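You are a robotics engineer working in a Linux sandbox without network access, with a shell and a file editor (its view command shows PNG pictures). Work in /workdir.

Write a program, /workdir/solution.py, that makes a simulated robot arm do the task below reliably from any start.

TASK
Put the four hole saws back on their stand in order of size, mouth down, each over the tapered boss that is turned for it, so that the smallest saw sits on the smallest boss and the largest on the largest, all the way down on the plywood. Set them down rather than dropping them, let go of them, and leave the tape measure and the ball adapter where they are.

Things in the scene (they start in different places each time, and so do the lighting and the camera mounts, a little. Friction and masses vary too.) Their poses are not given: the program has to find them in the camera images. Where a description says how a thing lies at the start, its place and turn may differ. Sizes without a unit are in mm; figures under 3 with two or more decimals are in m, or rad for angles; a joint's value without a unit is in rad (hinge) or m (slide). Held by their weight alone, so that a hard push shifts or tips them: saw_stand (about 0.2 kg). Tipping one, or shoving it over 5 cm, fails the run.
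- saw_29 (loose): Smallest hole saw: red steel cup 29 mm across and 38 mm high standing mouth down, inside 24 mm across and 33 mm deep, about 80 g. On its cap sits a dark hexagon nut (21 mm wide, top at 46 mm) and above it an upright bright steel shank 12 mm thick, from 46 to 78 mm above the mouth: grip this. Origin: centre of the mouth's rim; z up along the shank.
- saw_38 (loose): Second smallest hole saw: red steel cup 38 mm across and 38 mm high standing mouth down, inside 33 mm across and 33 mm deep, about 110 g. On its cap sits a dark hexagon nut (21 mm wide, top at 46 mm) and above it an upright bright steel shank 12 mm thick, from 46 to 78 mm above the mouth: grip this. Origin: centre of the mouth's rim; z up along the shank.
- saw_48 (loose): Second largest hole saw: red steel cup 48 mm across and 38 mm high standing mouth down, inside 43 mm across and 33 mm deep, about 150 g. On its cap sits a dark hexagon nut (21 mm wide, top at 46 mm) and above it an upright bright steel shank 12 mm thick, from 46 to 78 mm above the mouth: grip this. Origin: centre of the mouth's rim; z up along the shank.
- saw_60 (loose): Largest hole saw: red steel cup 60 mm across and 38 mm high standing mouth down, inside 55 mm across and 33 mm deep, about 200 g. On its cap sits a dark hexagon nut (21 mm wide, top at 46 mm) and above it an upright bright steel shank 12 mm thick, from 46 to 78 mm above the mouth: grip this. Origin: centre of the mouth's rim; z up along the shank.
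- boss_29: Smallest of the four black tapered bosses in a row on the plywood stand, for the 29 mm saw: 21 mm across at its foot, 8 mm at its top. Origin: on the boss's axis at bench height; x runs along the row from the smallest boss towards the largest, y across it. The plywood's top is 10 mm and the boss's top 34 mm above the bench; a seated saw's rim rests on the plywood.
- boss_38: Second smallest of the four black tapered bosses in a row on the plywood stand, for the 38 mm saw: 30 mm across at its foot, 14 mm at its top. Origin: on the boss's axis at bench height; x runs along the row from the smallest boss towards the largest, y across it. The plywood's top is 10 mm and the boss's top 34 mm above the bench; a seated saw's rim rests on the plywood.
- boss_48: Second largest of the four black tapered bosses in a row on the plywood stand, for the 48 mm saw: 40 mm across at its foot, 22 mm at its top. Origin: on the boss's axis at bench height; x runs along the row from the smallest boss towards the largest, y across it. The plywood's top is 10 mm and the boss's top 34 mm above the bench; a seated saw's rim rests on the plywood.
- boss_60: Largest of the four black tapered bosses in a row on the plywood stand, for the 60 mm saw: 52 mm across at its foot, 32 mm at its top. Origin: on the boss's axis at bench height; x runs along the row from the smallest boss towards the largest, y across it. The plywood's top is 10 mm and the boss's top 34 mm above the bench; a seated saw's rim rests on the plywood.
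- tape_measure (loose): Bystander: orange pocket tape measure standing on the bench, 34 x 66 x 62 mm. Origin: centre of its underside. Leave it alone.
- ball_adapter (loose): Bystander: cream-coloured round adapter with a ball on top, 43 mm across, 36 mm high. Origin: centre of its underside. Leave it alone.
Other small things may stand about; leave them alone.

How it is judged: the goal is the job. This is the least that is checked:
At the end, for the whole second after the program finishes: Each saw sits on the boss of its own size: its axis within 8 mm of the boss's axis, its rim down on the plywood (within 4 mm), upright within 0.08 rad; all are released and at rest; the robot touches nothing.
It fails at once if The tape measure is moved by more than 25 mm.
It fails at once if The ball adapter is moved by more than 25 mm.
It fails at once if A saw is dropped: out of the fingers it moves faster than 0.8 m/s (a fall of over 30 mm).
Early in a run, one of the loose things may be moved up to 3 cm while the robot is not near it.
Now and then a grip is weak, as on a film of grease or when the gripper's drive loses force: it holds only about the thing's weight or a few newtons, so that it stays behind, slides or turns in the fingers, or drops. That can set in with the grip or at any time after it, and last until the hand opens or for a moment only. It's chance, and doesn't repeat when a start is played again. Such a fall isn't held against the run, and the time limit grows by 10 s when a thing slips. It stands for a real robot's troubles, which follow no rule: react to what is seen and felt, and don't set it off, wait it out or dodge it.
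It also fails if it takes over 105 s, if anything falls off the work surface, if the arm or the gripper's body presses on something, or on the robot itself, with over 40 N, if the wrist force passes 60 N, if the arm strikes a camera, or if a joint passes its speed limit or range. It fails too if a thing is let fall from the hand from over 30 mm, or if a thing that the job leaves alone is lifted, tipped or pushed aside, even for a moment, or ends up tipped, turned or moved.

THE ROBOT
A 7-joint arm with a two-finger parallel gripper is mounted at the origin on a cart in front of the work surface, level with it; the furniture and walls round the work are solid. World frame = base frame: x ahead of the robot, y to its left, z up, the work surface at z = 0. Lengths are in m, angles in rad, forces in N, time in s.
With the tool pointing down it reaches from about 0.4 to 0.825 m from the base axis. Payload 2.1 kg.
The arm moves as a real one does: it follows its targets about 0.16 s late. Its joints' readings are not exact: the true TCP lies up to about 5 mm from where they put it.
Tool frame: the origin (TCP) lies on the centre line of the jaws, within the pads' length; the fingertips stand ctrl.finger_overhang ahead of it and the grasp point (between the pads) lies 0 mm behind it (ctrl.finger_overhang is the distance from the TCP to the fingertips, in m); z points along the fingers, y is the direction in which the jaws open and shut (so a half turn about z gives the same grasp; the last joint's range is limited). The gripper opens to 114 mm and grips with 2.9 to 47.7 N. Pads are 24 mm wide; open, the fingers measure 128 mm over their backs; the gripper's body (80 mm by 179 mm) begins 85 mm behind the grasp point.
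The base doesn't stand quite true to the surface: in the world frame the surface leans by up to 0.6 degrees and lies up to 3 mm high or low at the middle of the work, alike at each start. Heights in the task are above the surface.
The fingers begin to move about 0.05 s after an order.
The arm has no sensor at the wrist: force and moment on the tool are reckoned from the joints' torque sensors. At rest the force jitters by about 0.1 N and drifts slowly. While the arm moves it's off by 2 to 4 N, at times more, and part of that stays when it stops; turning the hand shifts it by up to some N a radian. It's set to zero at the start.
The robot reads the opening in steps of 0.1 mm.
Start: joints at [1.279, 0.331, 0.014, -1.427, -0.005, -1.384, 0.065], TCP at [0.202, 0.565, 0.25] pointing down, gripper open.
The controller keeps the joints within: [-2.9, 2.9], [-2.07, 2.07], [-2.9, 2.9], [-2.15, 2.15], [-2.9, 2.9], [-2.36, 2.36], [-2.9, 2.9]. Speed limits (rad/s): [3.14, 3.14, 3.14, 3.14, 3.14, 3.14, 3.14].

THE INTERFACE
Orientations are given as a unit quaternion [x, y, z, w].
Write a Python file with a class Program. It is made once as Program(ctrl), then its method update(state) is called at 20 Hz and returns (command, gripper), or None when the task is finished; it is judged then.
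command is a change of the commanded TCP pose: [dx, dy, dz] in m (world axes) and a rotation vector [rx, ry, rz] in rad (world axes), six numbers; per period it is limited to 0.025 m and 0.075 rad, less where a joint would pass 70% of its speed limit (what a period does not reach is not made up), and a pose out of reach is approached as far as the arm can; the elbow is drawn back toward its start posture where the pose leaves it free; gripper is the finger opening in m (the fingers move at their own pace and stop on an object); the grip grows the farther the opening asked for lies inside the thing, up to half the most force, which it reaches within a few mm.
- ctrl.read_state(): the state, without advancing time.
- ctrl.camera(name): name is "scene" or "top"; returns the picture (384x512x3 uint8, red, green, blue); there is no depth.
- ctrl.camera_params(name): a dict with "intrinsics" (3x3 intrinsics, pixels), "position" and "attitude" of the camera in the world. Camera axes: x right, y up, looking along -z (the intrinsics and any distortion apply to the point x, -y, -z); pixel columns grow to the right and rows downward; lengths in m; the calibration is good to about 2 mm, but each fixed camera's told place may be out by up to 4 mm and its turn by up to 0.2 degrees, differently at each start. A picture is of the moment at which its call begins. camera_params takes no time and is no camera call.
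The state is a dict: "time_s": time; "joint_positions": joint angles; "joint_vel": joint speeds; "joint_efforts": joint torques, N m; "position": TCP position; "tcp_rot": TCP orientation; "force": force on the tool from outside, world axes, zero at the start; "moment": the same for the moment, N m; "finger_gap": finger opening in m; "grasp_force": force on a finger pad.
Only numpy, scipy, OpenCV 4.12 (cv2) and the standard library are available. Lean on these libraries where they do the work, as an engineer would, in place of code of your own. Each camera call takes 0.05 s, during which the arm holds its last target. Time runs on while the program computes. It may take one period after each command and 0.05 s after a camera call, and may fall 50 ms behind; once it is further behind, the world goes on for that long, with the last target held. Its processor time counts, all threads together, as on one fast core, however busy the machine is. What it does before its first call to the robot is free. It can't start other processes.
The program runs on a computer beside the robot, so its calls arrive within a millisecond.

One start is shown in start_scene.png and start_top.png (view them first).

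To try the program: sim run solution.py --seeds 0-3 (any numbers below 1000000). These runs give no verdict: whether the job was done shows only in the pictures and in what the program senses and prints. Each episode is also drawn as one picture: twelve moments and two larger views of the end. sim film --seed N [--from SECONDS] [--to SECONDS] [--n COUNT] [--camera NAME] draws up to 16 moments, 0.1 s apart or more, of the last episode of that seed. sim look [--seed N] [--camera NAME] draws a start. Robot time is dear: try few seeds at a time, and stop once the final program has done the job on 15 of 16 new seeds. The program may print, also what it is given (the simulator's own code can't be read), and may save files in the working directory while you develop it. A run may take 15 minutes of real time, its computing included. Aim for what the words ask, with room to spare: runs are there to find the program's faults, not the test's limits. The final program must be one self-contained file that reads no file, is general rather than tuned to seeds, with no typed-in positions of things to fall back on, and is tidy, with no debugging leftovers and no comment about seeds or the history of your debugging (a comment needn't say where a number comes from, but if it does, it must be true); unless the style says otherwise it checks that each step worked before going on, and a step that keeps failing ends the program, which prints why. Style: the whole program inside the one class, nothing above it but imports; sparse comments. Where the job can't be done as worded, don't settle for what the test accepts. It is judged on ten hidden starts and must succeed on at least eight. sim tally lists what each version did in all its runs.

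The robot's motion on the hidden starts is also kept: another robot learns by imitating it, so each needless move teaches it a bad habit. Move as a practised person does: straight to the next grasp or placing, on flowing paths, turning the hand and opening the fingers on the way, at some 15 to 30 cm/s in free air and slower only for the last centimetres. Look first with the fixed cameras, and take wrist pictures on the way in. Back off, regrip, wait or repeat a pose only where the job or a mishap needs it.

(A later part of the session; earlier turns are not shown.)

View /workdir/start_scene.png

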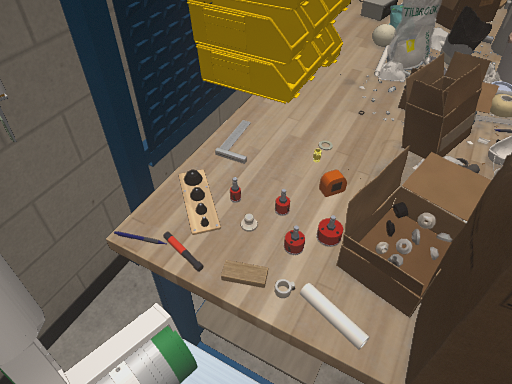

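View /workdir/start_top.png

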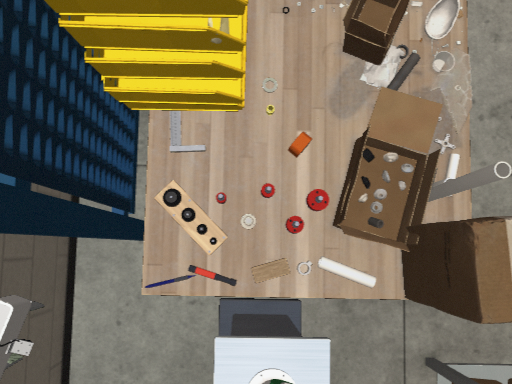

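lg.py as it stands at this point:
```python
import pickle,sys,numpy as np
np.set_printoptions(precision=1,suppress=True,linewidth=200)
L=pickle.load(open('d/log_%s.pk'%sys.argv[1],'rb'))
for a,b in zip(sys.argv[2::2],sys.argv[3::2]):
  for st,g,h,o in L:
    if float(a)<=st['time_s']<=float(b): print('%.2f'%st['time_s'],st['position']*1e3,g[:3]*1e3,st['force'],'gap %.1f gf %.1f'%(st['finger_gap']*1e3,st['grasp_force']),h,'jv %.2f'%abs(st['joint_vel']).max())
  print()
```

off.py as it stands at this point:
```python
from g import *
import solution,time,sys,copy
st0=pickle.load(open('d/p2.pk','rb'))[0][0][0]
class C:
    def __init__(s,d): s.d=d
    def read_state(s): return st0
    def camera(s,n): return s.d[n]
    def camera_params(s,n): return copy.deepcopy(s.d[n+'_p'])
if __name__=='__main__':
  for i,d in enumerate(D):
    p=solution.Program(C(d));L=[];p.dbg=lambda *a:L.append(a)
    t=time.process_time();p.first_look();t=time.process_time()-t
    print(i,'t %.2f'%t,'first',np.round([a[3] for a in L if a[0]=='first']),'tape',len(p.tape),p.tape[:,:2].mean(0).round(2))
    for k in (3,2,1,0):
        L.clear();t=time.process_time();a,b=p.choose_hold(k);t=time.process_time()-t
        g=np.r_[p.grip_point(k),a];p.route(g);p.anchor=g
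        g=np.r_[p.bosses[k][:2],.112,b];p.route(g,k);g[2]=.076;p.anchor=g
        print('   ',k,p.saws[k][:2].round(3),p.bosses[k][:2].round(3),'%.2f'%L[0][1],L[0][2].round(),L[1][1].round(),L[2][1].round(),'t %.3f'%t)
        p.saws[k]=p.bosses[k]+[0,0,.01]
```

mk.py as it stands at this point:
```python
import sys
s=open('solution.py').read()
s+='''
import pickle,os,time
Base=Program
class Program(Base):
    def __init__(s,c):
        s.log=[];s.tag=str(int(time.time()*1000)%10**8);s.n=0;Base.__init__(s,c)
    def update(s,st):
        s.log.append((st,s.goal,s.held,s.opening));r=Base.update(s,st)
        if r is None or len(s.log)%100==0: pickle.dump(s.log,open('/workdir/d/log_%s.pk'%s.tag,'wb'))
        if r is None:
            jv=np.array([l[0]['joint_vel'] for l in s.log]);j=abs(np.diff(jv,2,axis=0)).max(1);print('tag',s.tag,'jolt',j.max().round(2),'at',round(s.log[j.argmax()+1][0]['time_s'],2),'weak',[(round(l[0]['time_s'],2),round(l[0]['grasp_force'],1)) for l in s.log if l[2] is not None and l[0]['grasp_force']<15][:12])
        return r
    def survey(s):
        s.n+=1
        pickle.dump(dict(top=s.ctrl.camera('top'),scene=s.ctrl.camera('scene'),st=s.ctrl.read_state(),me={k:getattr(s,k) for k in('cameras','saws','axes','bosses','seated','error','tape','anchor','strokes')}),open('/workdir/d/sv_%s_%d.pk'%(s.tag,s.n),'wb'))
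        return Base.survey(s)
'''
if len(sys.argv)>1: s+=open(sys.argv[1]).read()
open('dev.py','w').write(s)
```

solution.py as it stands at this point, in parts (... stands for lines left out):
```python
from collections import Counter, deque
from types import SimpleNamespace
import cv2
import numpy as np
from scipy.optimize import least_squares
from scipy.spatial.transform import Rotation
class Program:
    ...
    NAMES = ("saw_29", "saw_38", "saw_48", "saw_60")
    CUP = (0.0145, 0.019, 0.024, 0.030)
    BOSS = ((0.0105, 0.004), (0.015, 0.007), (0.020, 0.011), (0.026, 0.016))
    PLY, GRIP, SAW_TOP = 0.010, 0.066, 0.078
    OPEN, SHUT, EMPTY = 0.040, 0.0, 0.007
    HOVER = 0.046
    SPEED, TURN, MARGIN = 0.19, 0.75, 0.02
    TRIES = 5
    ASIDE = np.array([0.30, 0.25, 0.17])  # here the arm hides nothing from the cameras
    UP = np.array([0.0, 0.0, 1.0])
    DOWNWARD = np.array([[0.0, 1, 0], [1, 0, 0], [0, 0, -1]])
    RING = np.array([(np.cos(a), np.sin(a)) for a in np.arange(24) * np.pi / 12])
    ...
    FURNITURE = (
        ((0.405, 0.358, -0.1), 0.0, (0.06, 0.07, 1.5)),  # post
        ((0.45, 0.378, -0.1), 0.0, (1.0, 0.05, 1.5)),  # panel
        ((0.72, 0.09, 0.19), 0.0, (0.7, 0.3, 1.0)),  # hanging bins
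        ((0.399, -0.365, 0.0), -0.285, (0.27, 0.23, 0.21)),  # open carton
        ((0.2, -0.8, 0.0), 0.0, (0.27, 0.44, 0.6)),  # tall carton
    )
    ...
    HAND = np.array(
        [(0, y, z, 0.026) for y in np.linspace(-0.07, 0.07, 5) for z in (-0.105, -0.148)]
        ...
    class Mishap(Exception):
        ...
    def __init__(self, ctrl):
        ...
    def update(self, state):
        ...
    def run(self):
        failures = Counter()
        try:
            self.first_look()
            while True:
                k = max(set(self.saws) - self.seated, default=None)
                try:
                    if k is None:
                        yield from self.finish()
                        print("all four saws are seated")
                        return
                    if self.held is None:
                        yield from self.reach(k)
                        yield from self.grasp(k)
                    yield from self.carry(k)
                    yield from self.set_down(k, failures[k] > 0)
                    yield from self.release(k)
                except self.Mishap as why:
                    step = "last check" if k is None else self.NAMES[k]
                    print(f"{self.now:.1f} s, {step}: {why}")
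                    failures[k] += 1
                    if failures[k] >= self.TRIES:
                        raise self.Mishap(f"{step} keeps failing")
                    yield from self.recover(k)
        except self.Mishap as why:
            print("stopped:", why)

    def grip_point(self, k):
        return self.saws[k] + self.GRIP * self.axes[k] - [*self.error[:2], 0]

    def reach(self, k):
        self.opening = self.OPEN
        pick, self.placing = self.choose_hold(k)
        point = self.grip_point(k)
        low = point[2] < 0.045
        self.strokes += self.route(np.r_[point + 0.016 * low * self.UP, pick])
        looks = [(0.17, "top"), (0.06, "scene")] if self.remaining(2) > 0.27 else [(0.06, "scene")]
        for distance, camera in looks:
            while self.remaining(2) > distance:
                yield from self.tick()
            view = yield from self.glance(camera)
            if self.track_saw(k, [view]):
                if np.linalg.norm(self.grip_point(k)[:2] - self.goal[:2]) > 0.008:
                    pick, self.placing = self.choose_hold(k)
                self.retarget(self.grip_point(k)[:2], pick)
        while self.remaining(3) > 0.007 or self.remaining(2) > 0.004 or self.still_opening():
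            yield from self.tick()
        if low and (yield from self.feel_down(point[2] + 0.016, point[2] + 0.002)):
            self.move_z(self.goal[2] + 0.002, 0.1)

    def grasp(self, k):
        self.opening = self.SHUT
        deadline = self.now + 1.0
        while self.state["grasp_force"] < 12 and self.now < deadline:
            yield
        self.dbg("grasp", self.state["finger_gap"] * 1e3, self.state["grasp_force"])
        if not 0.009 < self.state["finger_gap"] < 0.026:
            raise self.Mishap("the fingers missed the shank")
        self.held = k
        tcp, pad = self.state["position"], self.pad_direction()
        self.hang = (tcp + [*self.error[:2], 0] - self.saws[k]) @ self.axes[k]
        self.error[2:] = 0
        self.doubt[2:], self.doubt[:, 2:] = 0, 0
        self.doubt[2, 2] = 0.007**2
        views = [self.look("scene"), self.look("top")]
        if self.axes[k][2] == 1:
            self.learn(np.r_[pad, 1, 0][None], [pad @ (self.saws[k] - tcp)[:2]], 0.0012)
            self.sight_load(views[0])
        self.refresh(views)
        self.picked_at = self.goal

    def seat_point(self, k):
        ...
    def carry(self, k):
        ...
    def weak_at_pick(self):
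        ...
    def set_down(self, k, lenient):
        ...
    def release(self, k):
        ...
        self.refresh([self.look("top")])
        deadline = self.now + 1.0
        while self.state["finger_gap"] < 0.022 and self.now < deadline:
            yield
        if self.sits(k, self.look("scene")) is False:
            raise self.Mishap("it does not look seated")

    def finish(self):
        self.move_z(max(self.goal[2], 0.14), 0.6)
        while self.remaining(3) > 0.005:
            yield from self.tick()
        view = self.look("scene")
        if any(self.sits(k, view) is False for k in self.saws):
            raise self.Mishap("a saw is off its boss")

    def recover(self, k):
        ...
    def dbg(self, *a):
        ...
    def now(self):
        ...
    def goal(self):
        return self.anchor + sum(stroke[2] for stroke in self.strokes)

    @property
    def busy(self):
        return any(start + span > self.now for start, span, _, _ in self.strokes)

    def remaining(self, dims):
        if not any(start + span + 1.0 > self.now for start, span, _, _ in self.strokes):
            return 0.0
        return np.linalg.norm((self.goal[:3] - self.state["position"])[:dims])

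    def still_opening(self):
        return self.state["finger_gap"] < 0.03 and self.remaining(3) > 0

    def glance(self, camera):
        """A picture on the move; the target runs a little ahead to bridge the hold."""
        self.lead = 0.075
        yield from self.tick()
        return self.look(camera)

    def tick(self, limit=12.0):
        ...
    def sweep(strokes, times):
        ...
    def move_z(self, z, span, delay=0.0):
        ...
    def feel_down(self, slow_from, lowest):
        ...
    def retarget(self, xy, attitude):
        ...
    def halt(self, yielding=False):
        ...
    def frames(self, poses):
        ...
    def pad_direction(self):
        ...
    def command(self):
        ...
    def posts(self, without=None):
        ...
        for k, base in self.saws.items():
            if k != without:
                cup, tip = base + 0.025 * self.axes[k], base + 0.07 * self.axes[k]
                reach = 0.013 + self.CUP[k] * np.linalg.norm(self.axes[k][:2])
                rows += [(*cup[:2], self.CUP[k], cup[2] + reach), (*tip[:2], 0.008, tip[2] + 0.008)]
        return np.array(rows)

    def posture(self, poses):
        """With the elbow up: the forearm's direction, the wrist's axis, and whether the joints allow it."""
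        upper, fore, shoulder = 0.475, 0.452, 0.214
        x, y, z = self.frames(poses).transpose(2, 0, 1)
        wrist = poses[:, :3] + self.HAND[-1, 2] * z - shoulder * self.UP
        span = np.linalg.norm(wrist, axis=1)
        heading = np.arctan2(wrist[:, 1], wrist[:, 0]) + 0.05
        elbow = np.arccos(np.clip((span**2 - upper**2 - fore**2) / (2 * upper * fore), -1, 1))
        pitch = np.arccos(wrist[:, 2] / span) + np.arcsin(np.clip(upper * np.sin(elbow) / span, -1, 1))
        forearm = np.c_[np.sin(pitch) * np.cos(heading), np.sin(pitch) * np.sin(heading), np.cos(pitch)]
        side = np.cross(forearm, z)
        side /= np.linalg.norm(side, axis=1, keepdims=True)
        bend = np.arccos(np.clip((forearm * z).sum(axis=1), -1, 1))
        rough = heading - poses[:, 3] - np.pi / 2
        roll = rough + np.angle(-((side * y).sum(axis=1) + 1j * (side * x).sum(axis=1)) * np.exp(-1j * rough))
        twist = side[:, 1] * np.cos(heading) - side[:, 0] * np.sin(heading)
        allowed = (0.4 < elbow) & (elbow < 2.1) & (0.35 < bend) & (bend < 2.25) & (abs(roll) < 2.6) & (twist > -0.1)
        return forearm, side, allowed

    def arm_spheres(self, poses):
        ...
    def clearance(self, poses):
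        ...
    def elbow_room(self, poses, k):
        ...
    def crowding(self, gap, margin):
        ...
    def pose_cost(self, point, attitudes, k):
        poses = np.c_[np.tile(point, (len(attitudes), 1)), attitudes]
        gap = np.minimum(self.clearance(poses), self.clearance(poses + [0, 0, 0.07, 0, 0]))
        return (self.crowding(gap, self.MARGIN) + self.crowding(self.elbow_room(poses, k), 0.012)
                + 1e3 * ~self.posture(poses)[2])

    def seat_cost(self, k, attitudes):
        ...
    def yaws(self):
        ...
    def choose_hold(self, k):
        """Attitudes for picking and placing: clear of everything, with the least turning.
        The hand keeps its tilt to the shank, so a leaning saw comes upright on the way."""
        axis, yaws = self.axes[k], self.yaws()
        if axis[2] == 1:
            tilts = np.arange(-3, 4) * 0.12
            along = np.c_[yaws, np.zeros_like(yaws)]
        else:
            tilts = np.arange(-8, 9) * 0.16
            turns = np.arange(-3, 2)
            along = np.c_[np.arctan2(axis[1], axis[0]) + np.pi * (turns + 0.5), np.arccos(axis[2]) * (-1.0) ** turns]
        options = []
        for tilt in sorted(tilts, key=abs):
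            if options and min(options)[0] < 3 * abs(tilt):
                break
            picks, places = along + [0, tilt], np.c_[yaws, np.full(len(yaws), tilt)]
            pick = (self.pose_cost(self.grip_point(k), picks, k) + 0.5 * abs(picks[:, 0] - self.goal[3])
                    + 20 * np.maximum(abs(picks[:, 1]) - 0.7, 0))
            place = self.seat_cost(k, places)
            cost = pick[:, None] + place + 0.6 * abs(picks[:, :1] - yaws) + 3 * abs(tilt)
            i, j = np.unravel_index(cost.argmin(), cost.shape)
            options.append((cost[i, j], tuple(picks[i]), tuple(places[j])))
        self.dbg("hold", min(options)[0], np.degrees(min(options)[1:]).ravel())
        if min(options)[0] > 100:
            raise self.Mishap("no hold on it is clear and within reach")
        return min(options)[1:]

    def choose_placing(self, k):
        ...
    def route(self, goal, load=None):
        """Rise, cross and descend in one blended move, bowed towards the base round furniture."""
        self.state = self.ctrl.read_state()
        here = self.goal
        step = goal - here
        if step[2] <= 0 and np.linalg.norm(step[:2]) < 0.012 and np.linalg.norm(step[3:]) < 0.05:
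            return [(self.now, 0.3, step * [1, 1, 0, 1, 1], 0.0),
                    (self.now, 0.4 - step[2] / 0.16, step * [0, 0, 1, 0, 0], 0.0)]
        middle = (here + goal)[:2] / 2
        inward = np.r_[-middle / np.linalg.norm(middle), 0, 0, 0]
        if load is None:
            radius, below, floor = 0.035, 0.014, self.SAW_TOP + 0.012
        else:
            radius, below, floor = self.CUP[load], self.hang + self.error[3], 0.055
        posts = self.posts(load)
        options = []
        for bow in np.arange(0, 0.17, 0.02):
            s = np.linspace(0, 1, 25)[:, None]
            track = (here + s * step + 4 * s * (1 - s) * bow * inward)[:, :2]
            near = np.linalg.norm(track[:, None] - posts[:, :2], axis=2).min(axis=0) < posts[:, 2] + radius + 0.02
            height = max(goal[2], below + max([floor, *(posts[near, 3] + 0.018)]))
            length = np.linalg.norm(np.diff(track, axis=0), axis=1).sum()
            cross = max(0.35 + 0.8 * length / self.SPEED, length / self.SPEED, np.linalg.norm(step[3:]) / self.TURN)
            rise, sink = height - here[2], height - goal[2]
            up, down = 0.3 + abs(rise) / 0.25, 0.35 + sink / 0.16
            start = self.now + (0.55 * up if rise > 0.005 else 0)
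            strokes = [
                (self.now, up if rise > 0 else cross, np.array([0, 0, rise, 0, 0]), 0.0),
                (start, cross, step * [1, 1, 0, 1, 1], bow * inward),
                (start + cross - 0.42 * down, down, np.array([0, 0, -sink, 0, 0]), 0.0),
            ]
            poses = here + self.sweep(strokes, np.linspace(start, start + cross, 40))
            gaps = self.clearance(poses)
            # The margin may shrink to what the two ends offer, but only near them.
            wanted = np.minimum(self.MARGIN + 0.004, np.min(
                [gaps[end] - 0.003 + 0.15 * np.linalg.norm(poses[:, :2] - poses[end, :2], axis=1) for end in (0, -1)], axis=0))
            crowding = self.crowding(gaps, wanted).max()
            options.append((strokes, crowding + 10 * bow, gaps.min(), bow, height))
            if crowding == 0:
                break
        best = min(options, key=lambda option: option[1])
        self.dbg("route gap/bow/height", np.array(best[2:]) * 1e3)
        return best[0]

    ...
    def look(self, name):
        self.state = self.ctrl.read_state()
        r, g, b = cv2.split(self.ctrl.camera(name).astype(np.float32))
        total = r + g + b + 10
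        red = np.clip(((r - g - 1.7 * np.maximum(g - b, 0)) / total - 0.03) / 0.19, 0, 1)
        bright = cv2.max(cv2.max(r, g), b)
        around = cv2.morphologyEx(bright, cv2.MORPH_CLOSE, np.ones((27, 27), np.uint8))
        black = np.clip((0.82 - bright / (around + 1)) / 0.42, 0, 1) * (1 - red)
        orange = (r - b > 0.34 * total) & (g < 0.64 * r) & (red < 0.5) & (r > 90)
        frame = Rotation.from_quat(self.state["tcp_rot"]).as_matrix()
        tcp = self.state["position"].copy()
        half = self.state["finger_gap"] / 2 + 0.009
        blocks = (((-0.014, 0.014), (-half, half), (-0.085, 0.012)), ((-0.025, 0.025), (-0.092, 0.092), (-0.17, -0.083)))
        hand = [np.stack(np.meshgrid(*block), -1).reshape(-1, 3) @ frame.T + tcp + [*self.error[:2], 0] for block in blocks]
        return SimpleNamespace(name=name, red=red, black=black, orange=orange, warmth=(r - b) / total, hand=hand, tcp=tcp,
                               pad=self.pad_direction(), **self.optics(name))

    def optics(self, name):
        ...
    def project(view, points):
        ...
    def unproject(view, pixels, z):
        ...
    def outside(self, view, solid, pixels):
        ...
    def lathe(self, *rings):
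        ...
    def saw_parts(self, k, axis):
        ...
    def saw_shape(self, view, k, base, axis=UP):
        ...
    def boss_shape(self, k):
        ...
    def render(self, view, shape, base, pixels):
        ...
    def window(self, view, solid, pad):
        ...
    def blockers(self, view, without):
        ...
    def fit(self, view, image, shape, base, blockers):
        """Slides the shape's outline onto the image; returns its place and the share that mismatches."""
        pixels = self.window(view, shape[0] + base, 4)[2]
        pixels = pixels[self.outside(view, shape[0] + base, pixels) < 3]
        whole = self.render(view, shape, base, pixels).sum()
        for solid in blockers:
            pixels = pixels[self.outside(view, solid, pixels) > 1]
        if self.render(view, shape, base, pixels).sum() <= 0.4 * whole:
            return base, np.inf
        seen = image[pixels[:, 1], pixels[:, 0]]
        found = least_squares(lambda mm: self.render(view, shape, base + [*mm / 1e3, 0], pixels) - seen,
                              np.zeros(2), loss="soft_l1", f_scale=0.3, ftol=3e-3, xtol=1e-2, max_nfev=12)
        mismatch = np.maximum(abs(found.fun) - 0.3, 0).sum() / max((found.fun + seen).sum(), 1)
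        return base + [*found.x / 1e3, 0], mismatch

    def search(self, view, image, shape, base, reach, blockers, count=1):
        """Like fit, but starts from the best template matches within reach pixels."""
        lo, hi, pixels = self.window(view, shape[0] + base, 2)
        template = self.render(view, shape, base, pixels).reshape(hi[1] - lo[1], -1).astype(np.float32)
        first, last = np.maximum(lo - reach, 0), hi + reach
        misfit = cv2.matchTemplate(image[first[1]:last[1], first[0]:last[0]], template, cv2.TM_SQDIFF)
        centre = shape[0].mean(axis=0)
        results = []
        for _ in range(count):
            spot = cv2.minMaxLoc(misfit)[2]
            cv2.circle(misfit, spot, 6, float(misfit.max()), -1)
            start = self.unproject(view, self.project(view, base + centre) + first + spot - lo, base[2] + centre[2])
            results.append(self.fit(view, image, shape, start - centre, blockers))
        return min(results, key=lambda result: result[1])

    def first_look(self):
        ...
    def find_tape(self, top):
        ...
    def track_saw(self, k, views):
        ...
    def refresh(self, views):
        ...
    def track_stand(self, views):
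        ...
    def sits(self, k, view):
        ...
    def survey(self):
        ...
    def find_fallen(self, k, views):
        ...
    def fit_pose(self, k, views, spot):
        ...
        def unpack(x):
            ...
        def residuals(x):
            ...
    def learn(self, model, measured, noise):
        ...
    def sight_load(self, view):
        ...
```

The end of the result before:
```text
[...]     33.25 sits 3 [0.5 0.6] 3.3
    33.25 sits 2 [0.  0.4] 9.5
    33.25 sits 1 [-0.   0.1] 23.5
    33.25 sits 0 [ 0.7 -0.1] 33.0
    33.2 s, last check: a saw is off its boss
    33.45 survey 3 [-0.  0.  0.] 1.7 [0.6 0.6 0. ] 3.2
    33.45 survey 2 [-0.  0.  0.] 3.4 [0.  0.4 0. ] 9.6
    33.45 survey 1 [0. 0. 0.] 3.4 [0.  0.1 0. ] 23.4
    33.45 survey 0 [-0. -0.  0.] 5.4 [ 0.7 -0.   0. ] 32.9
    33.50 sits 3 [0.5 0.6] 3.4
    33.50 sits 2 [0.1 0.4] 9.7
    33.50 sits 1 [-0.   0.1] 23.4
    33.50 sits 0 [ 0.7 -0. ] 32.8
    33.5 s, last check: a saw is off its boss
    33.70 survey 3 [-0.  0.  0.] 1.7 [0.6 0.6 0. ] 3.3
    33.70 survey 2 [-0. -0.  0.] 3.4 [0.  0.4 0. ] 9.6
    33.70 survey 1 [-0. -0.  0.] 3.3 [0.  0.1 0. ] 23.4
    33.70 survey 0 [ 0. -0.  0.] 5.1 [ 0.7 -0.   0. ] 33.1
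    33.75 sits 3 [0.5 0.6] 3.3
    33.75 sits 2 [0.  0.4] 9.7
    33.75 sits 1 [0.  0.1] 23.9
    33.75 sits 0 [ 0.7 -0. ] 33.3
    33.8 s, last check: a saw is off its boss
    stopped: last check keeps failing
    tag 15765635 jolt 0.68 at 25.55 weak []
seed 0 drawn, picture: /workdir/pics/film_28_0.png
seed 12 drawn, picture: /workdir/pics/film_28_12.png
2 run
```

```bash
cd /workdir; python3 lg.py 15653338 4.6 6.6 | cut -c1-110; python3 - <<'E'
from off import *
d=pickle.load(open('d/sv_15765635_2.pk','rb'));print(d['me']['bosses'])
d.update(top_p=d['me']['cameras']['top'],scene_p=d['me']['cameras']['scene'])
p=solution.Program(C(d));v=p.look('scene')
u=p.project(v,d['me']['bosses'][1]+[0,0,.03]).astype(int)
c=lambda im:cv2.resize(im[u[1]-48:u[1]+48,u[0]-48:u[0]+64],None,fx=4,fy=4,interpolation=0)
cv2.imwrite('z.png',np.hstack([d['scene'][...,::-1],c(d['scene'][...,::-1]),c((np.dstack([v.red]*3)*255).astype(np.uint8))]))
for k in range(4):
    b=d['me']['bosses'][k];e=v.eye-b;e[2]=0;e/=np.linalg.norm(e)
    for X in (b+e*p.CUP[k]+[0,0,.03],b+e*(p.CUP[k]-.003)+[0,0,.048]):
        u=p.project(v,X).round().astype(int);print(k,d['scene'][u[1],u[0]],end=' ')
    print()
E
```

View /workdir/z.png

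```text
4.62 [648.  118.1  66.8] [460.1 133.4 113. ] [1.1 3.4 0.5] gap 11.7 gf 8.3 3 jv 0.04
4.67 [647.9 117.9  67. ] [460.1 133.4 113. ] [ 1.4  3.6 -1.4] gap 11.7 gf 6.7 3 jv 0.04
4.72 [647.6 117.7  68.5] [647.4 118.8  66. ] [ 1.2  3.4 -0.7] gap 11.7 gf 6.5 3 jv 0.07
4.78 [647.1 117.5  70.9] [647.4 118.8  66. ] [ 1.5  2.7 -0.1] gap 11.7 gf 6.5 3 jv 0.07
4.83 [646.7 117.3  72.3] [647.4 118.8  66. ] [1.7 2.4 0.1] gap 11.6 gf 6.5 3 jv 0.05
4.88 [646.7 117.3  72.4] [647.4 118.8  66. ] [1.9 2.6 0.9] gap 11.6 gf 6.5 3 jv 0.06
4.92 [647.3 117.6  71.9] [646.7 119.8  66. ] [1.6 3.7 0.9] gap 11.6 gf 6.5 None jv 0.08
5.03 [649.3 118.6  71.4] [648.7 117.8  66. ] [ 1.2  3.8 -0.9] gap 20.0 gf 0.0 None jv 0.04
5.08 [649.6 118.9  71.3] [648.7 117.8  66. ] [ 0.8  3.5 -1.1] gap 26.3 gf 0.0 None jv 0.05
5.12 [648.5 118.7  72.7] [648.7 117.8  66. ] [ 0.9  3.7 -2.1] gap 32.8 gf 0.0 None jv 0.22
5.17 [645.7 117.7  76.5] [648.7 117.8  66. ] [ 1.4  3.6 -0.4] gap 37.5 gf 0.0 None jv 0.35
5.22 [645.2 116.9  82.3] [648.7 117.8  66. ] [ 1.9  2.2 -0.6] gap 36.2 gf 0.0 None jv 0.19
5.28 [646.7 116.7  89.3] [648.7 117.8  66. ] [1.2 1.5 1.6] gap 31.3 gf 0.0 None jv 0.23
5.33 [648.1 116.7  96.2] [648.7 117.8  66. ] [ 0.6  3.2 -0.5] gap 25.3 gf 0.0 None jv 0.20
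5.38 [649.3 117.  101.6] [648.7 117.8  66. ] [0.8 4.6 0.3] gap 18.8 gf 0.0 None jv 0.13
5.42 [650.4 117.4 104.8] [648.7 117.8  66. ] [1.  3.9 1.3] gap 12.0 gf 0.0 None jv 0.05
5.47 [651.2 117.8 105.3] [648.7 117.8  66. ] [1.9 3.3 0.5] gap 5.4 gf 0.0 None jv 0.05
5.53 [651.4 118.4 104.8] [648.7 117.8  66. ] [1.1 2.5 0.2] gap 1.9 gf 0.0 None jv 0.06
5.58 [652.  118.8 103.6] [648.7 117.8  66. ] [1.3 3.1 0.4] gap 0.6 gf 0.0 None jv 0.16
5.62 [652.2 118.9 100. ] [648.7 117.8  66. ] [ 0.8  3.7 -0. ] gap 0.4 gf 0.0 None jv 0.21
5.67 [651.7 118.9  94.8] [648.7 117.8  66. ] [1.1 3.1 1.7] gap 0.4 gf 0.0 None jv 0.20
5.72 [650.6 118.6  89.1] [648.7 117.8  66. ] [0.8 3.2 1. ] gap 0.4 gf 0.0 None jv 0.18
5.78 [650.3 118.4  87.2] [648.7 117.8  66. ] [-0.8  4.2 17.2] gap 0.4 gf 8.6 None jv 0.07
5.83 [650.6 118.4  86.9] [648.7 117.8  66. ] [-4.4  4.2 28.9] gap 0.4 gf 14.4 None jv 0.04
5.88 [651.9 118.4  86.8] [648.7 117.8 115. ] [-5.8  3.8 31.1] gap 0.4 gf 15.3 None jv 0.18
5.92 [655.1 117.   86.8] [648.7 117.8 115. ] [-4.8  3.5 27.9] gap 3.4 gf 14.3 None jv 0.18
5.97 [656.2 114.7  86.8] [648.7 117.8 115. ] [-1.5  1.8 29.4] gap 8.8 gf 14.6 None jv 0.06
6.03 [657.3 111.7  87.1] [648.7 117.8 115. ] [ 1.4  3.9 20.2] gap 15.1 gf 10.7 None jv 0.15
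6.08 [658.2 108.8  87.3] [648.7 117.8 115. ] [ 5.6  1.1 16. ] gap 21.6 gf 8.6 None jv 0.49
6.12 [653.8 107.6  87.9] [648.7 117.8 115. ] [2.1 0.5 5.4] gap 28.4 gf 3.2 None jv 0.36
6.17 [646.7 110.6  88.6] [648.7 117.8 115. ] [ 2.6  1.7 -1.2] gap 34.9 gf 0.0 None jv 0.44
6.22 [640.1 118.1  90.7] [648.7 117.8 115. ] [ 0.6  3.2 -0.1] gap 38.2 gf 0.0 None jv 0.29
6.28 [637.5 123.   95.1] [648.7 117.8 115. ] [ 0.1  3.7 -1.2] gap 39.4 gf 0.0 None jv 0.26
6.33 [638.2 123.2 100.9] [648.7 117.8 115. ] [0.5 0.4 0.3] gap 39.8 gf 0.0 None jv 0.24
6.38 [640.2 123.  106.3] [648.7 117.8 115. ] [0.5 1.9 0.7] gap 39.9 gf 0.0 None jv 0.19
6.42 [642.6 122.6 110.2] [648.7 117.8 115. ] [0.2 2.9 0.6] gap 40.0 gf 0.0 None jv 0.14
6.47 [645.4 121.8 112.5] [648.7 117.8 115. ] [ 0.6  3.2 -1.1] gap 40.0 gf 0.0 None jv 0.10
6.53 [647.4 121.  114.2] [648.7 117.8 115. ] [1.  3.3 1.4] gap 40.0 gf 0.0 None jv 0.10

{3: array([0.49589779, 0.12647607, 0.        ]), 2: array([0.49826389, 0.19263405, 0.        ]), 1: array([0.4999337 , 0.24742149, 0.        ]), 0: array([0.50123452, 0.29261832, 0.        ])}
0 [112  75  66] 0 [183  74  65] 
1 [109  64  54] 1 [187  79  67] 
2 [91 41 35] 2 [180  62  52] 
3 [91 27 22] 3 [189  44  36]
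```

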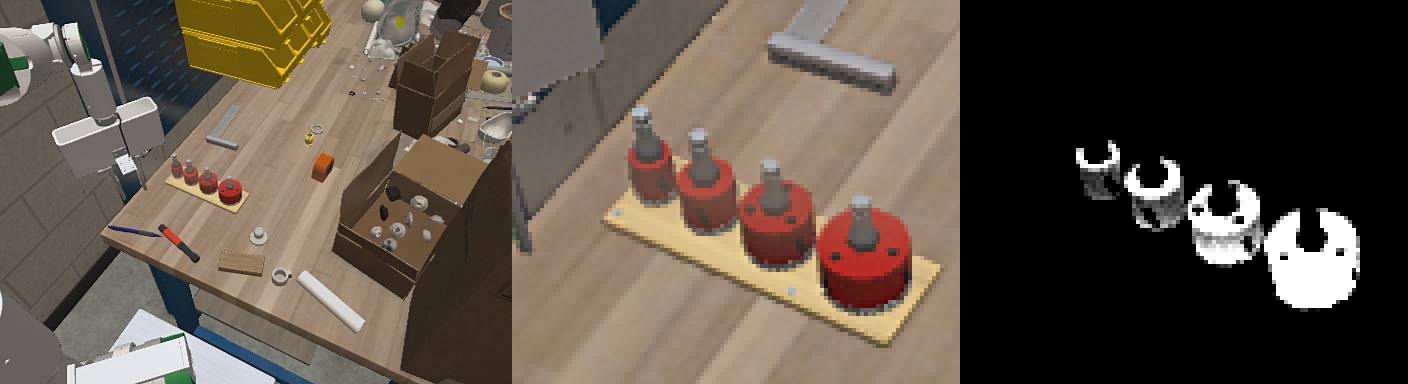

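```bash
cd /workdir; python3 - <<'E'
exec(open('ed.py').read())
rep('''        red = np.clip(((r - g - 1.7 * np.maximum(g - b, 0)) / total - 0.03) / 0.19, 0, 1)
''','''        haze = cv2.erode(cv2.min(cv2.min(r, g), b), np.ones((9, 9), np.uint8))
        red = np.clip(((r - g - 1.7 * np.maximum(g - b, 0)) / (total - 2 * haze) - 0.045) / 0.22, 0, 1)
''')
between("        if self.render(view, shape, base, pixels).sum() <=","        found = least_squares(lambda mm",'''        model, seen = self.render(view, shape, base, pixels), image[pixels[:, 1], pixels[:, 0]]
        if model.sum() <= 0.4 * whole:
            return base, np.inf
        seen = np.minimum(seen / max(np.percentile(seen[model > 0.8 * model.max()], 25), 0.35), 1)
''')
rep("misfit = cv2.matchTemplate(image[first[1]:last[1], first[0]:last[0]], template, cv2.TM_SQDIFF)","area = np.minimum(2 * image[first[1]:last[1], first[0]:last[0]], 1)\n        misfit = cv2.matchTemplate(area, template, cv2.TM_SQDIFF)")
between("    def remaining(","    def still_opening(",'''    def remaining(self, dims):
        """How far the hand is, or has yet to get, from its goal; zero once it has had time to arrive."""
        end = max((start + span for start, span, _, _ in self.strokes), default=-np.inf)
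        if self.now > end + 0.6:
            return 0.0
        ahead = self.anchor + self.sweep(self.strokes, np.linspace(self.now, max(end, self.now), 6))
        places = np.vstack([ahead[:, :3], self.state["position"]])
        return np.linalg.norm((places - self.goal[:3])[:, :dims], axis=1).max()

''')
rep("if step[2] <= 0 and","if step[2] < 0.005 and")
rep("0.4 - step[2] / 0.16","0.4 + abs(step[2]) / 0.16")
rep("yield from self.finish()","yield from self.finish(surveyed=failures[None] > 0)")
rep("def finish(self):","def finish(self, surveyed):")
rep("        if any(self.sits(k, view) is False","        if not surveyed and any(self.sits(k, view) is False")
rep('''        while self.state["grasp_force"] < 12 and self.now < deadline:
            yield
''','''        while self.state["grasp_force"] < 12 and self.state["finger_gap"] > self.EMPTY and self.now < deadline:
            yield from self.tick(20.0)
''')
save()
E
cat > hz.py <<'E'
from off import *
np.set_printoptions(precision=1,suppress=True,linewidth=200)
rng=np.random.default_rng(0)
def hazy(im,a): return np.clip(im*(1-a)+a*np.array([141,140,127])+rng.normal(0,1.5*(a>0),im.shape),0,255).astype(np.uint8)
for a in (0,.25,.45):
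  E=[];M=[];T=[]
  for i,d in enumerate(D):
    p0=solution.Program(C(d));p0.dbg=lambda *a:0;p0.first_look()
    e=dict(d,top=hazy(d['top'],a),scene=hazy(d['scene'],a));p=solution.Program(C(e));p.dbg=p0.dbg
    try:p.first_look()
    except Exception as x: print(a,i,x);continue
    T.append(len(p.tape));vs=[p.look('top'),p.look('scene')]
    for k in range(4):
        r=[p.search(v,v.red,p.saw_parts(k,p.UP),p.saws[k],17,p.blockers(v,k)) for v in vs]+[p.search(v,v.black,p.boss_shape(k),p.bosses[k],16,p.blockers(v,None)) for v in vs]
        if p.saws[k][1]>-.11:
            E.append([(r[j][0]-(p0.saws if j<2 else p0.bosses)[k])[:2]*1e3 for j in range(4)]);M.append([x[1]*100 for x in r])
  E=np.array(E);M=np.array(M);print(a,'mean',E.mean(0).ravel(),'max',abs(E).max(0).ravel(),'mis',np.median(M,0),M.max(0),min(T))
d=pickle.load(open('d/sv_15765635_2.pk','rb'));d.update(top_p=d['me']['cameras']['top'],scene_p=d['me']['cameras']['scene'])
p=solution.Program(C(d));p.__dict__.update(d['me']);[p.sits(k,p.look('scene')) for k in range(4)]
E
OMP_NUM_THREADS=1 python3 hz.py
```

```text
0 mean [ 0.  -0.   0.  -0.1  0.   0.  -0.1 -0. ] max [0.  0.  2.  1.  0.  0.  0.9 1. ] mis [1.9 4.8 1.5 1.7] [ 5.8 10.   6.9 11.1] 18
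0.25 mean [ 0.  -0.   0.1 -0.   0.  -0.  -0.1 -0.1] max [0.3 0.2 1.8 1.2 0.2 0.2 0.9 1. ] mis [3.  6.7 1.8 2.2] [ 8.6 21.   6.5 10.3] 0
0.45 mean [ 0.1 -0.   0.3  0.   0.1  0.  -0.1 -0.1] max [0.5 0.3 3.5 1.6 0.3 0.2 0.9 1.1] mis [ 5.8 10.5  2.8  2.8] [15.2 39.1  8.2 11.3] 0
0.00 sits 0 [1.6 0.9] 11.8
0.00 sits 1 [ 0.2 -0.1] 8.1
0.00 sits 2 [0.5 0.6] 6.8
0.00 sits 3 [1.  0.9] 3.6
```

```bash
cd /workdir; python3 - <<'E'
exec(open('ed.py').read())
rep("(r - b > 0.34 * total) & (g < 0.64 * r)","(r - b > 0.42 * (total - 2 * haze)) & (g < 0.68 * r)")
rep("self.hang + self.error[3], 0.055","self.hang + self.error[3], 0.055 if len(self.tape) else 0.08")
save()
E
OMP_NUM_THREADS=1 python3 off.py | awk 'NR%5==1' | cut -d']' -f2 | tr '\n' ' '; OMP_NUM_THREADS=1 python3 hz.py | head -3
cat > tip.py <<'E'
Dev=Program
class Program(Dev):
    tipped=()
    def carry(s,k):
        if k in (0,1) and k not in s.tipped:
            s.tipped+=(k,);g=s.goal;best=None
            for sg in (1,-1):
                d=sg*np.array([np.sin(g[3]),-np.cos(g[3])]);P=s.posts(k)
                room=min(np.linalg.norm(P[:,:2]-(g[:2]+d*a),axis=1).min() for a in(.03,.06,.09))
                q=g+np.r_[d*.05,-.01,0,sg*.75];room=min(room,s.clearance(q[None])[0]*2)
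                if best is None or room>best[0]:best=(room,sg,d)
            _,sg,d=best;r=s.CUP[k];t=.75
            s.strokes.append((s.now,1.5,np.r_[d*(r-r*np.cos(t)+.066*np.sin(t)),r*np.sin(t)+.066*(np.cos(t)-1)+.002,0,sg*t],np.array([0,0,.006,0,0])))
            while s.busy: yield
            for i in range(6): yield
            s.opening=.05;s.held=None
            for i in range(12): yield
            s.axes[k]=np.array([0,.01,.9999])
            raise s.Mishap('TEST tip')
        yield from Dev.carry(s,k)
E
python3 mk.py tip.py; sim run dev.py --seeds 1,2 > o.txt;  grep -v -e first -e "stand " o.txt | awk '/^seed/{p=0;print} /peaks/{print} /TEST/{p=1} p'
```

```text
 tape 21 [ 0.68 -0.05  tape 22 [ 0.67 -0.07  tape 19 [ 0.68 -0.06  tape 21 [ 0.68 -0.06  tape 21 [ 0.68 -0.08  tape 19 [ 0.68 -0.08  tape 19 [ 0.68 -0.08  tape 19 [ 0.67 -0.06  tape 19 [ 0.67 -0.07  tape 21 [ 0.69 -0.05  tape 19 [ 0.67 -0.05  tape 19 [ 0.67 -0.07  tape 20 [ 0.68 -0.06  tape 17 [ 0.68 -0.06  tape 22 [ 0.69 -0.07  tape 21 [ 0.68 -0.05 0 mean [ 0.  -0.   0.  -0.1  0.   0.  -0.1 -0. ] max [0.  0.  2.  1.  0.  0.  0.9 1. ] mis [1.9 4.8 1.5 1.7] [ 5.8 10.   6.9 11.1] 17
0.25 mean [ 0.  -0.   0.1 -0.   0.  -0.  -0.1 -0.1] max [0.3 0.2 1.8 1.2 0.2 0.2 0.9 1. ] mis [3.  6.7 1.8 2.2] [ 8.6 21.   6.5 10.3] 18
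0.45 mean [ 0.1 -0.   0.3  0.   0.1  0.  -0.1 -0.1] max [0.5 0.3 3.5 1.6 0.3 0.2 0.9 1.1] mis [ 5.8 10.5  2.8  2.8] [15.2 39.1  8.2 11.3] 0
seed 1: stopped at 15.94 s: the arm or the gripper's body pressed on something with over 40 N (arm wrist1 on bin_14_c4) (15.94 s, 0.05 s of it while the program computed)
  peaks (forces smoothed over 0.04 s; joint_speed as a share of its limit): {'wrist_N': 10.61, 'joint_speed': 0.39}
seed 2: stopped at 26.59 s: the arm or the gripper's body pressed on something with over 40 N (gripper body/arm wrist3 on bin_21_c2) (26.59 s, 0.55 s of it while the program computed)
  peaks (forces smoothed over 0.04 s; joint_speed as a share of its limit): {'wrist_N': 42.24, 'joint_speed': 0.82}
    18.1 s, saw_38: TEST tip
    18.72 route gap/bow/height [ 18.4   0.  170. ]
    21.12 survey 3 [1.  0.1 0. ] 1.6 [1.  0.7 0. ] 3.6
    21.12 survey 2 [ 1.1 -0.2  0. ] 3.0 [0.5 0.3 0. ] 4.5
    21.12 survey 1 [-0.1  0.1  0. ] 62.6 [0.1 0.1 0. ] 71.1
    21.12 survey 0 [0. 0. 0.] 2.9 [0.3 0.2 0. ] 6.0
    21.12 fallen 1 [ 13.8 596.1 -30.   30.5  27.4  89.4 -35.4] [ 40.8 309.9 208.   20.3  70.3 -71.1  -1.7]
    21.12 hold 32.6 [-17.  -55.7  -8.1  55. ]
    21.65 route gap/bow/height [-12.3 160.  110. ]
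    23.70 track top 1 [ 0.3 -0.4] 13.4
    24.05 track scene 1 [-0.7  0.1] 14.2
    25.80 grasp 11.3 26.8
    25.85 track top 0 [-0.  0.] 2.5
    25.90 route gap/bow/height [-23.5   0.  168.2]
    26.5 s, saw_38: the hand bumped into something
seed 1 drawn, picture: /workdir/pics/film_30_1.png
seed 2 drawn, picture: /workdir/pics/film_30_2.png
```

```bash
cd /workdir; python3 - <<'E'
exec(open('ed.py').read())
between("            cross = max(0.35","            gaps = self.clearance(poses)",'''            # A steep tilt is taken out before crossing and put in after it.
            out, into = (tilt if abs(tilt) > 0.4 else 0.0 for tilt in (here[4], goal[4]))
            across = np.r_[step[:2], 0, step[3], step[4] + out - into]
            cross = max(0.35 + 0.8 * length / self.SPEED, length / self.SPEED, np.linalg.norm(across[3:]) / self.TURN)
            rise, sink = height - here[2], height - goal[2]
            up, down = 0.3 + abs(rise) / 0.25, 0.35 + sink / 0.16
            off = self.now + (0.55 * up if rise > 0.005 else 0)
            start = off + 0.7 * abs(out) / self.TURN
            end = start + cross + 0.7 * abs(into) / self.TURN
            z, lean = np.eye(5)[2], np.eye(5)[4]
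            strokes = [
                (self.now, up if rise > 0 else cross, rise * z, 0.0),
                (start, cross, across, bow * inward),
                (end - 0.42 * down, down, -sink * z, 0.0),
            ]
            if out:
                strokes.append((off, abs(out) / self.TURN, -out * lean, 0.0))
            if into:
                strokes.append((end - abs(into) / self.TURN, abs(into) / self.TURN, into * lean, 0.0))
            poses = here + self.sweep(strokes, np.linspace(off, end, 50))
''')
rep("            gaps = self.clearance(poses)\n","            gaps = self.clearance(poses)\n")
between("            wanted = np.minimum(","        return best[0]",'''            wrist = self.wrist(poses)
            wanted = np.minimum(self.MARGIN + 0.004, np.min(
                [gaps[i] - 0.003 + 0.15 * np.linalg.norm((wrist - wrist[i])[:, :2], axis=1) for i in (0, -1)], axis=0))
            crowding = self.crowding(gaps, wanted).max()
            options.append((strokes, crowding + 10 * bow, gaps.min(), bow, height, gaps[0]))
            if crowding == 0:
                break
        best = min(options, key=lambda option: option[1])
        self.dbg("route gap/bow/height", np.array(best[2:5]) * 1e3)
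        if best[2] < min(0.004, best[5] - 0.001):
            raise self.Mishap("the furniture leaves no clear way")
''')
rep("    def posture(",'''    def wrist(self, poses):
        return poses[:, :3] + self.HAND[-1, 2] * self.frames(poses)[:, :, 2]

    def posture(''')
rep("poses[:, :3] + self.HAND[-1, 2] * z - shoulder","self.wrist(poses) - shoulder")
rep("tilts = np.arange(-8, 9) * 0.16","tilts = np.arange(-14, 15) * 0.1")
rep("if options and min(options)[0] < 3 * abs(tilt):","if options and min(options)[0] < 3 * abs(tilt):")
rep("+ 20 * np.maximum(abs(picks[:, 1]) - 0.7, 0))","+ 6 * np.maximum(abs(picks[:, 1]) - 0.7, 0) + 1e3 * (abs(picks[:, 1]) > 1.15))")
rep('''        gap = np.minimum(self.clearance(poses), self.clearance(poses + [0, 0, 0.07, 0, 0]))
        return (self.crowding(gap, self.MARGIN) + self.crowding(self.elbow_room(poses, k), 0.012)
                + 1e3 * ~self.posture(poses)[2])''','''        raised = poses + [0, 0, 0.09, 0, 0]
        gap = np.min([self.clearance(p) for p in (poses, raised, raised * [1, 1, 1, 1, 0.6 if abs(attitudes[0, 1]) > 0.4 else 1])], axis=0)
        return (self.crowding(gap, self.MARGIN) + self.crowding(self.elbow_room(poses, k), 0.012)
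                + 1e3 * (~self.posture(poses)[2] | (gap < 0.004)))''')
rep('''        point = self.grip_point(k)
        low = point[2] < 0.045
        self.strokes += self.route(np.r_[point + 0.016 * low * self.UP, pick])''','''        point = self.grip_point(k)
        low = point[2] < 0.04
        self.strokes += self.route(np.r_[point + 0.012 * low * self.UP, pick])''')
rep('''        if low and (yield from self.feel_down(point[2] + 0.016, point[2] + 0.002)):
            self.move_z(self.goal[2] + 0.002, 0.1)''','''        if low and (yield from self.feel_down(self.goal[2], point[2] - 0.005)):
            self.move_z(self.goal[2] + 0.002, 0.1)''')
rep('''        return self.saws[k] + self.GRIP * self.axes[k] - [*self.error[:2], 0]''','''        point = self.saws[k] + self.GRIP * self.axes[k] - [*self.error[:2], 0]
        if point[2] < 0.04:
            point += 0.004 * self.axes[k]
        return np.r_[point[:2], max(point[2], 0.018)]''')
between("        self.hang = (tcp +","        self.doubt[2:], self.doubt",'''        to_mouth = self.saws[k] - tcp - [*self.error[:2], 0]
        self.hang = -to_mouth @ self.axes[k]
        self.error[2:] = to_mouth @ np.cross(self.axes[k], [pad[1], -pad[0], 0]), 0
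''')
rep('''        if self.axes[k][2] == 1:
            self.learn(''','''        if self.axes[k][2] < 1:
            self.doubt[3, 3] = 0.004**2
        else:
            self.learn(''')
save()
t=open('tip.py').read().replace("q=g+np.r_[d*.05,-.01,0,sg*.75];room=min(room,s.clearance(q[None])[0]*2)","q=g+np.r_[d*.04,-.003,0,sg*(.52+.1*k)];room=min(room,s.clearance(np.linspace(g,q,6))[1:].min()*2)").replace("t=.75","t=.52+.1*k\n            if best[0]<.03: return (yield from Dev.carry(s,k))")
open('tip.py','w').write(t)
E
cat > feas.py <<'E'
from off import *
ok=[]
for i,d in enumerate(D[:8]):
    p=solution.Program(C(d));p.dbg=lambda *a:0;p.first_look();row=''
    for k in (3,2): p.saws[k]=p.bosses[k]+[0,0,.01]
    for pos in (p.saws[1].copy(),(p.saws[1]+p.bosses[1])/2):
      for az in np.arange(12)*np.pi/6:
        u=np.array([.95*np.cos(az),.95*np.sin(az),-.312]);p.axes[1]=u;p.saws[1]=pos*[1,1,0]+[0,0,.024]-.02*u;p.anchor=np.r_[p.ASIDE,-.4,0]
        try:
            a,b=p.choose_hold(1);g=np.r_[p.grip_point(1),a];c='r';p.route(g);p.anchor=g;c='c';p.route(np.r_[p.bosses[1][:2],.112,b],1);row+='+'
        except p.Mishap as e: row+='.' if 'hold' in str(e) else c
      row+=' '
    print(row)
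E
OMP_NUM_THREADS=1 python3 feas.py
```

```text
..++........ ..+++...++++ 
.+++........ .+++.....+++ 
...++...++++ .....+..+++. 
+.+++....... ..+.+...ccc. 
+..++....... ...++...+++. 
..+++...++++ .........c+. 
+..++....... ..+++....+++ 
.....r.++rr. .....+..++..
```

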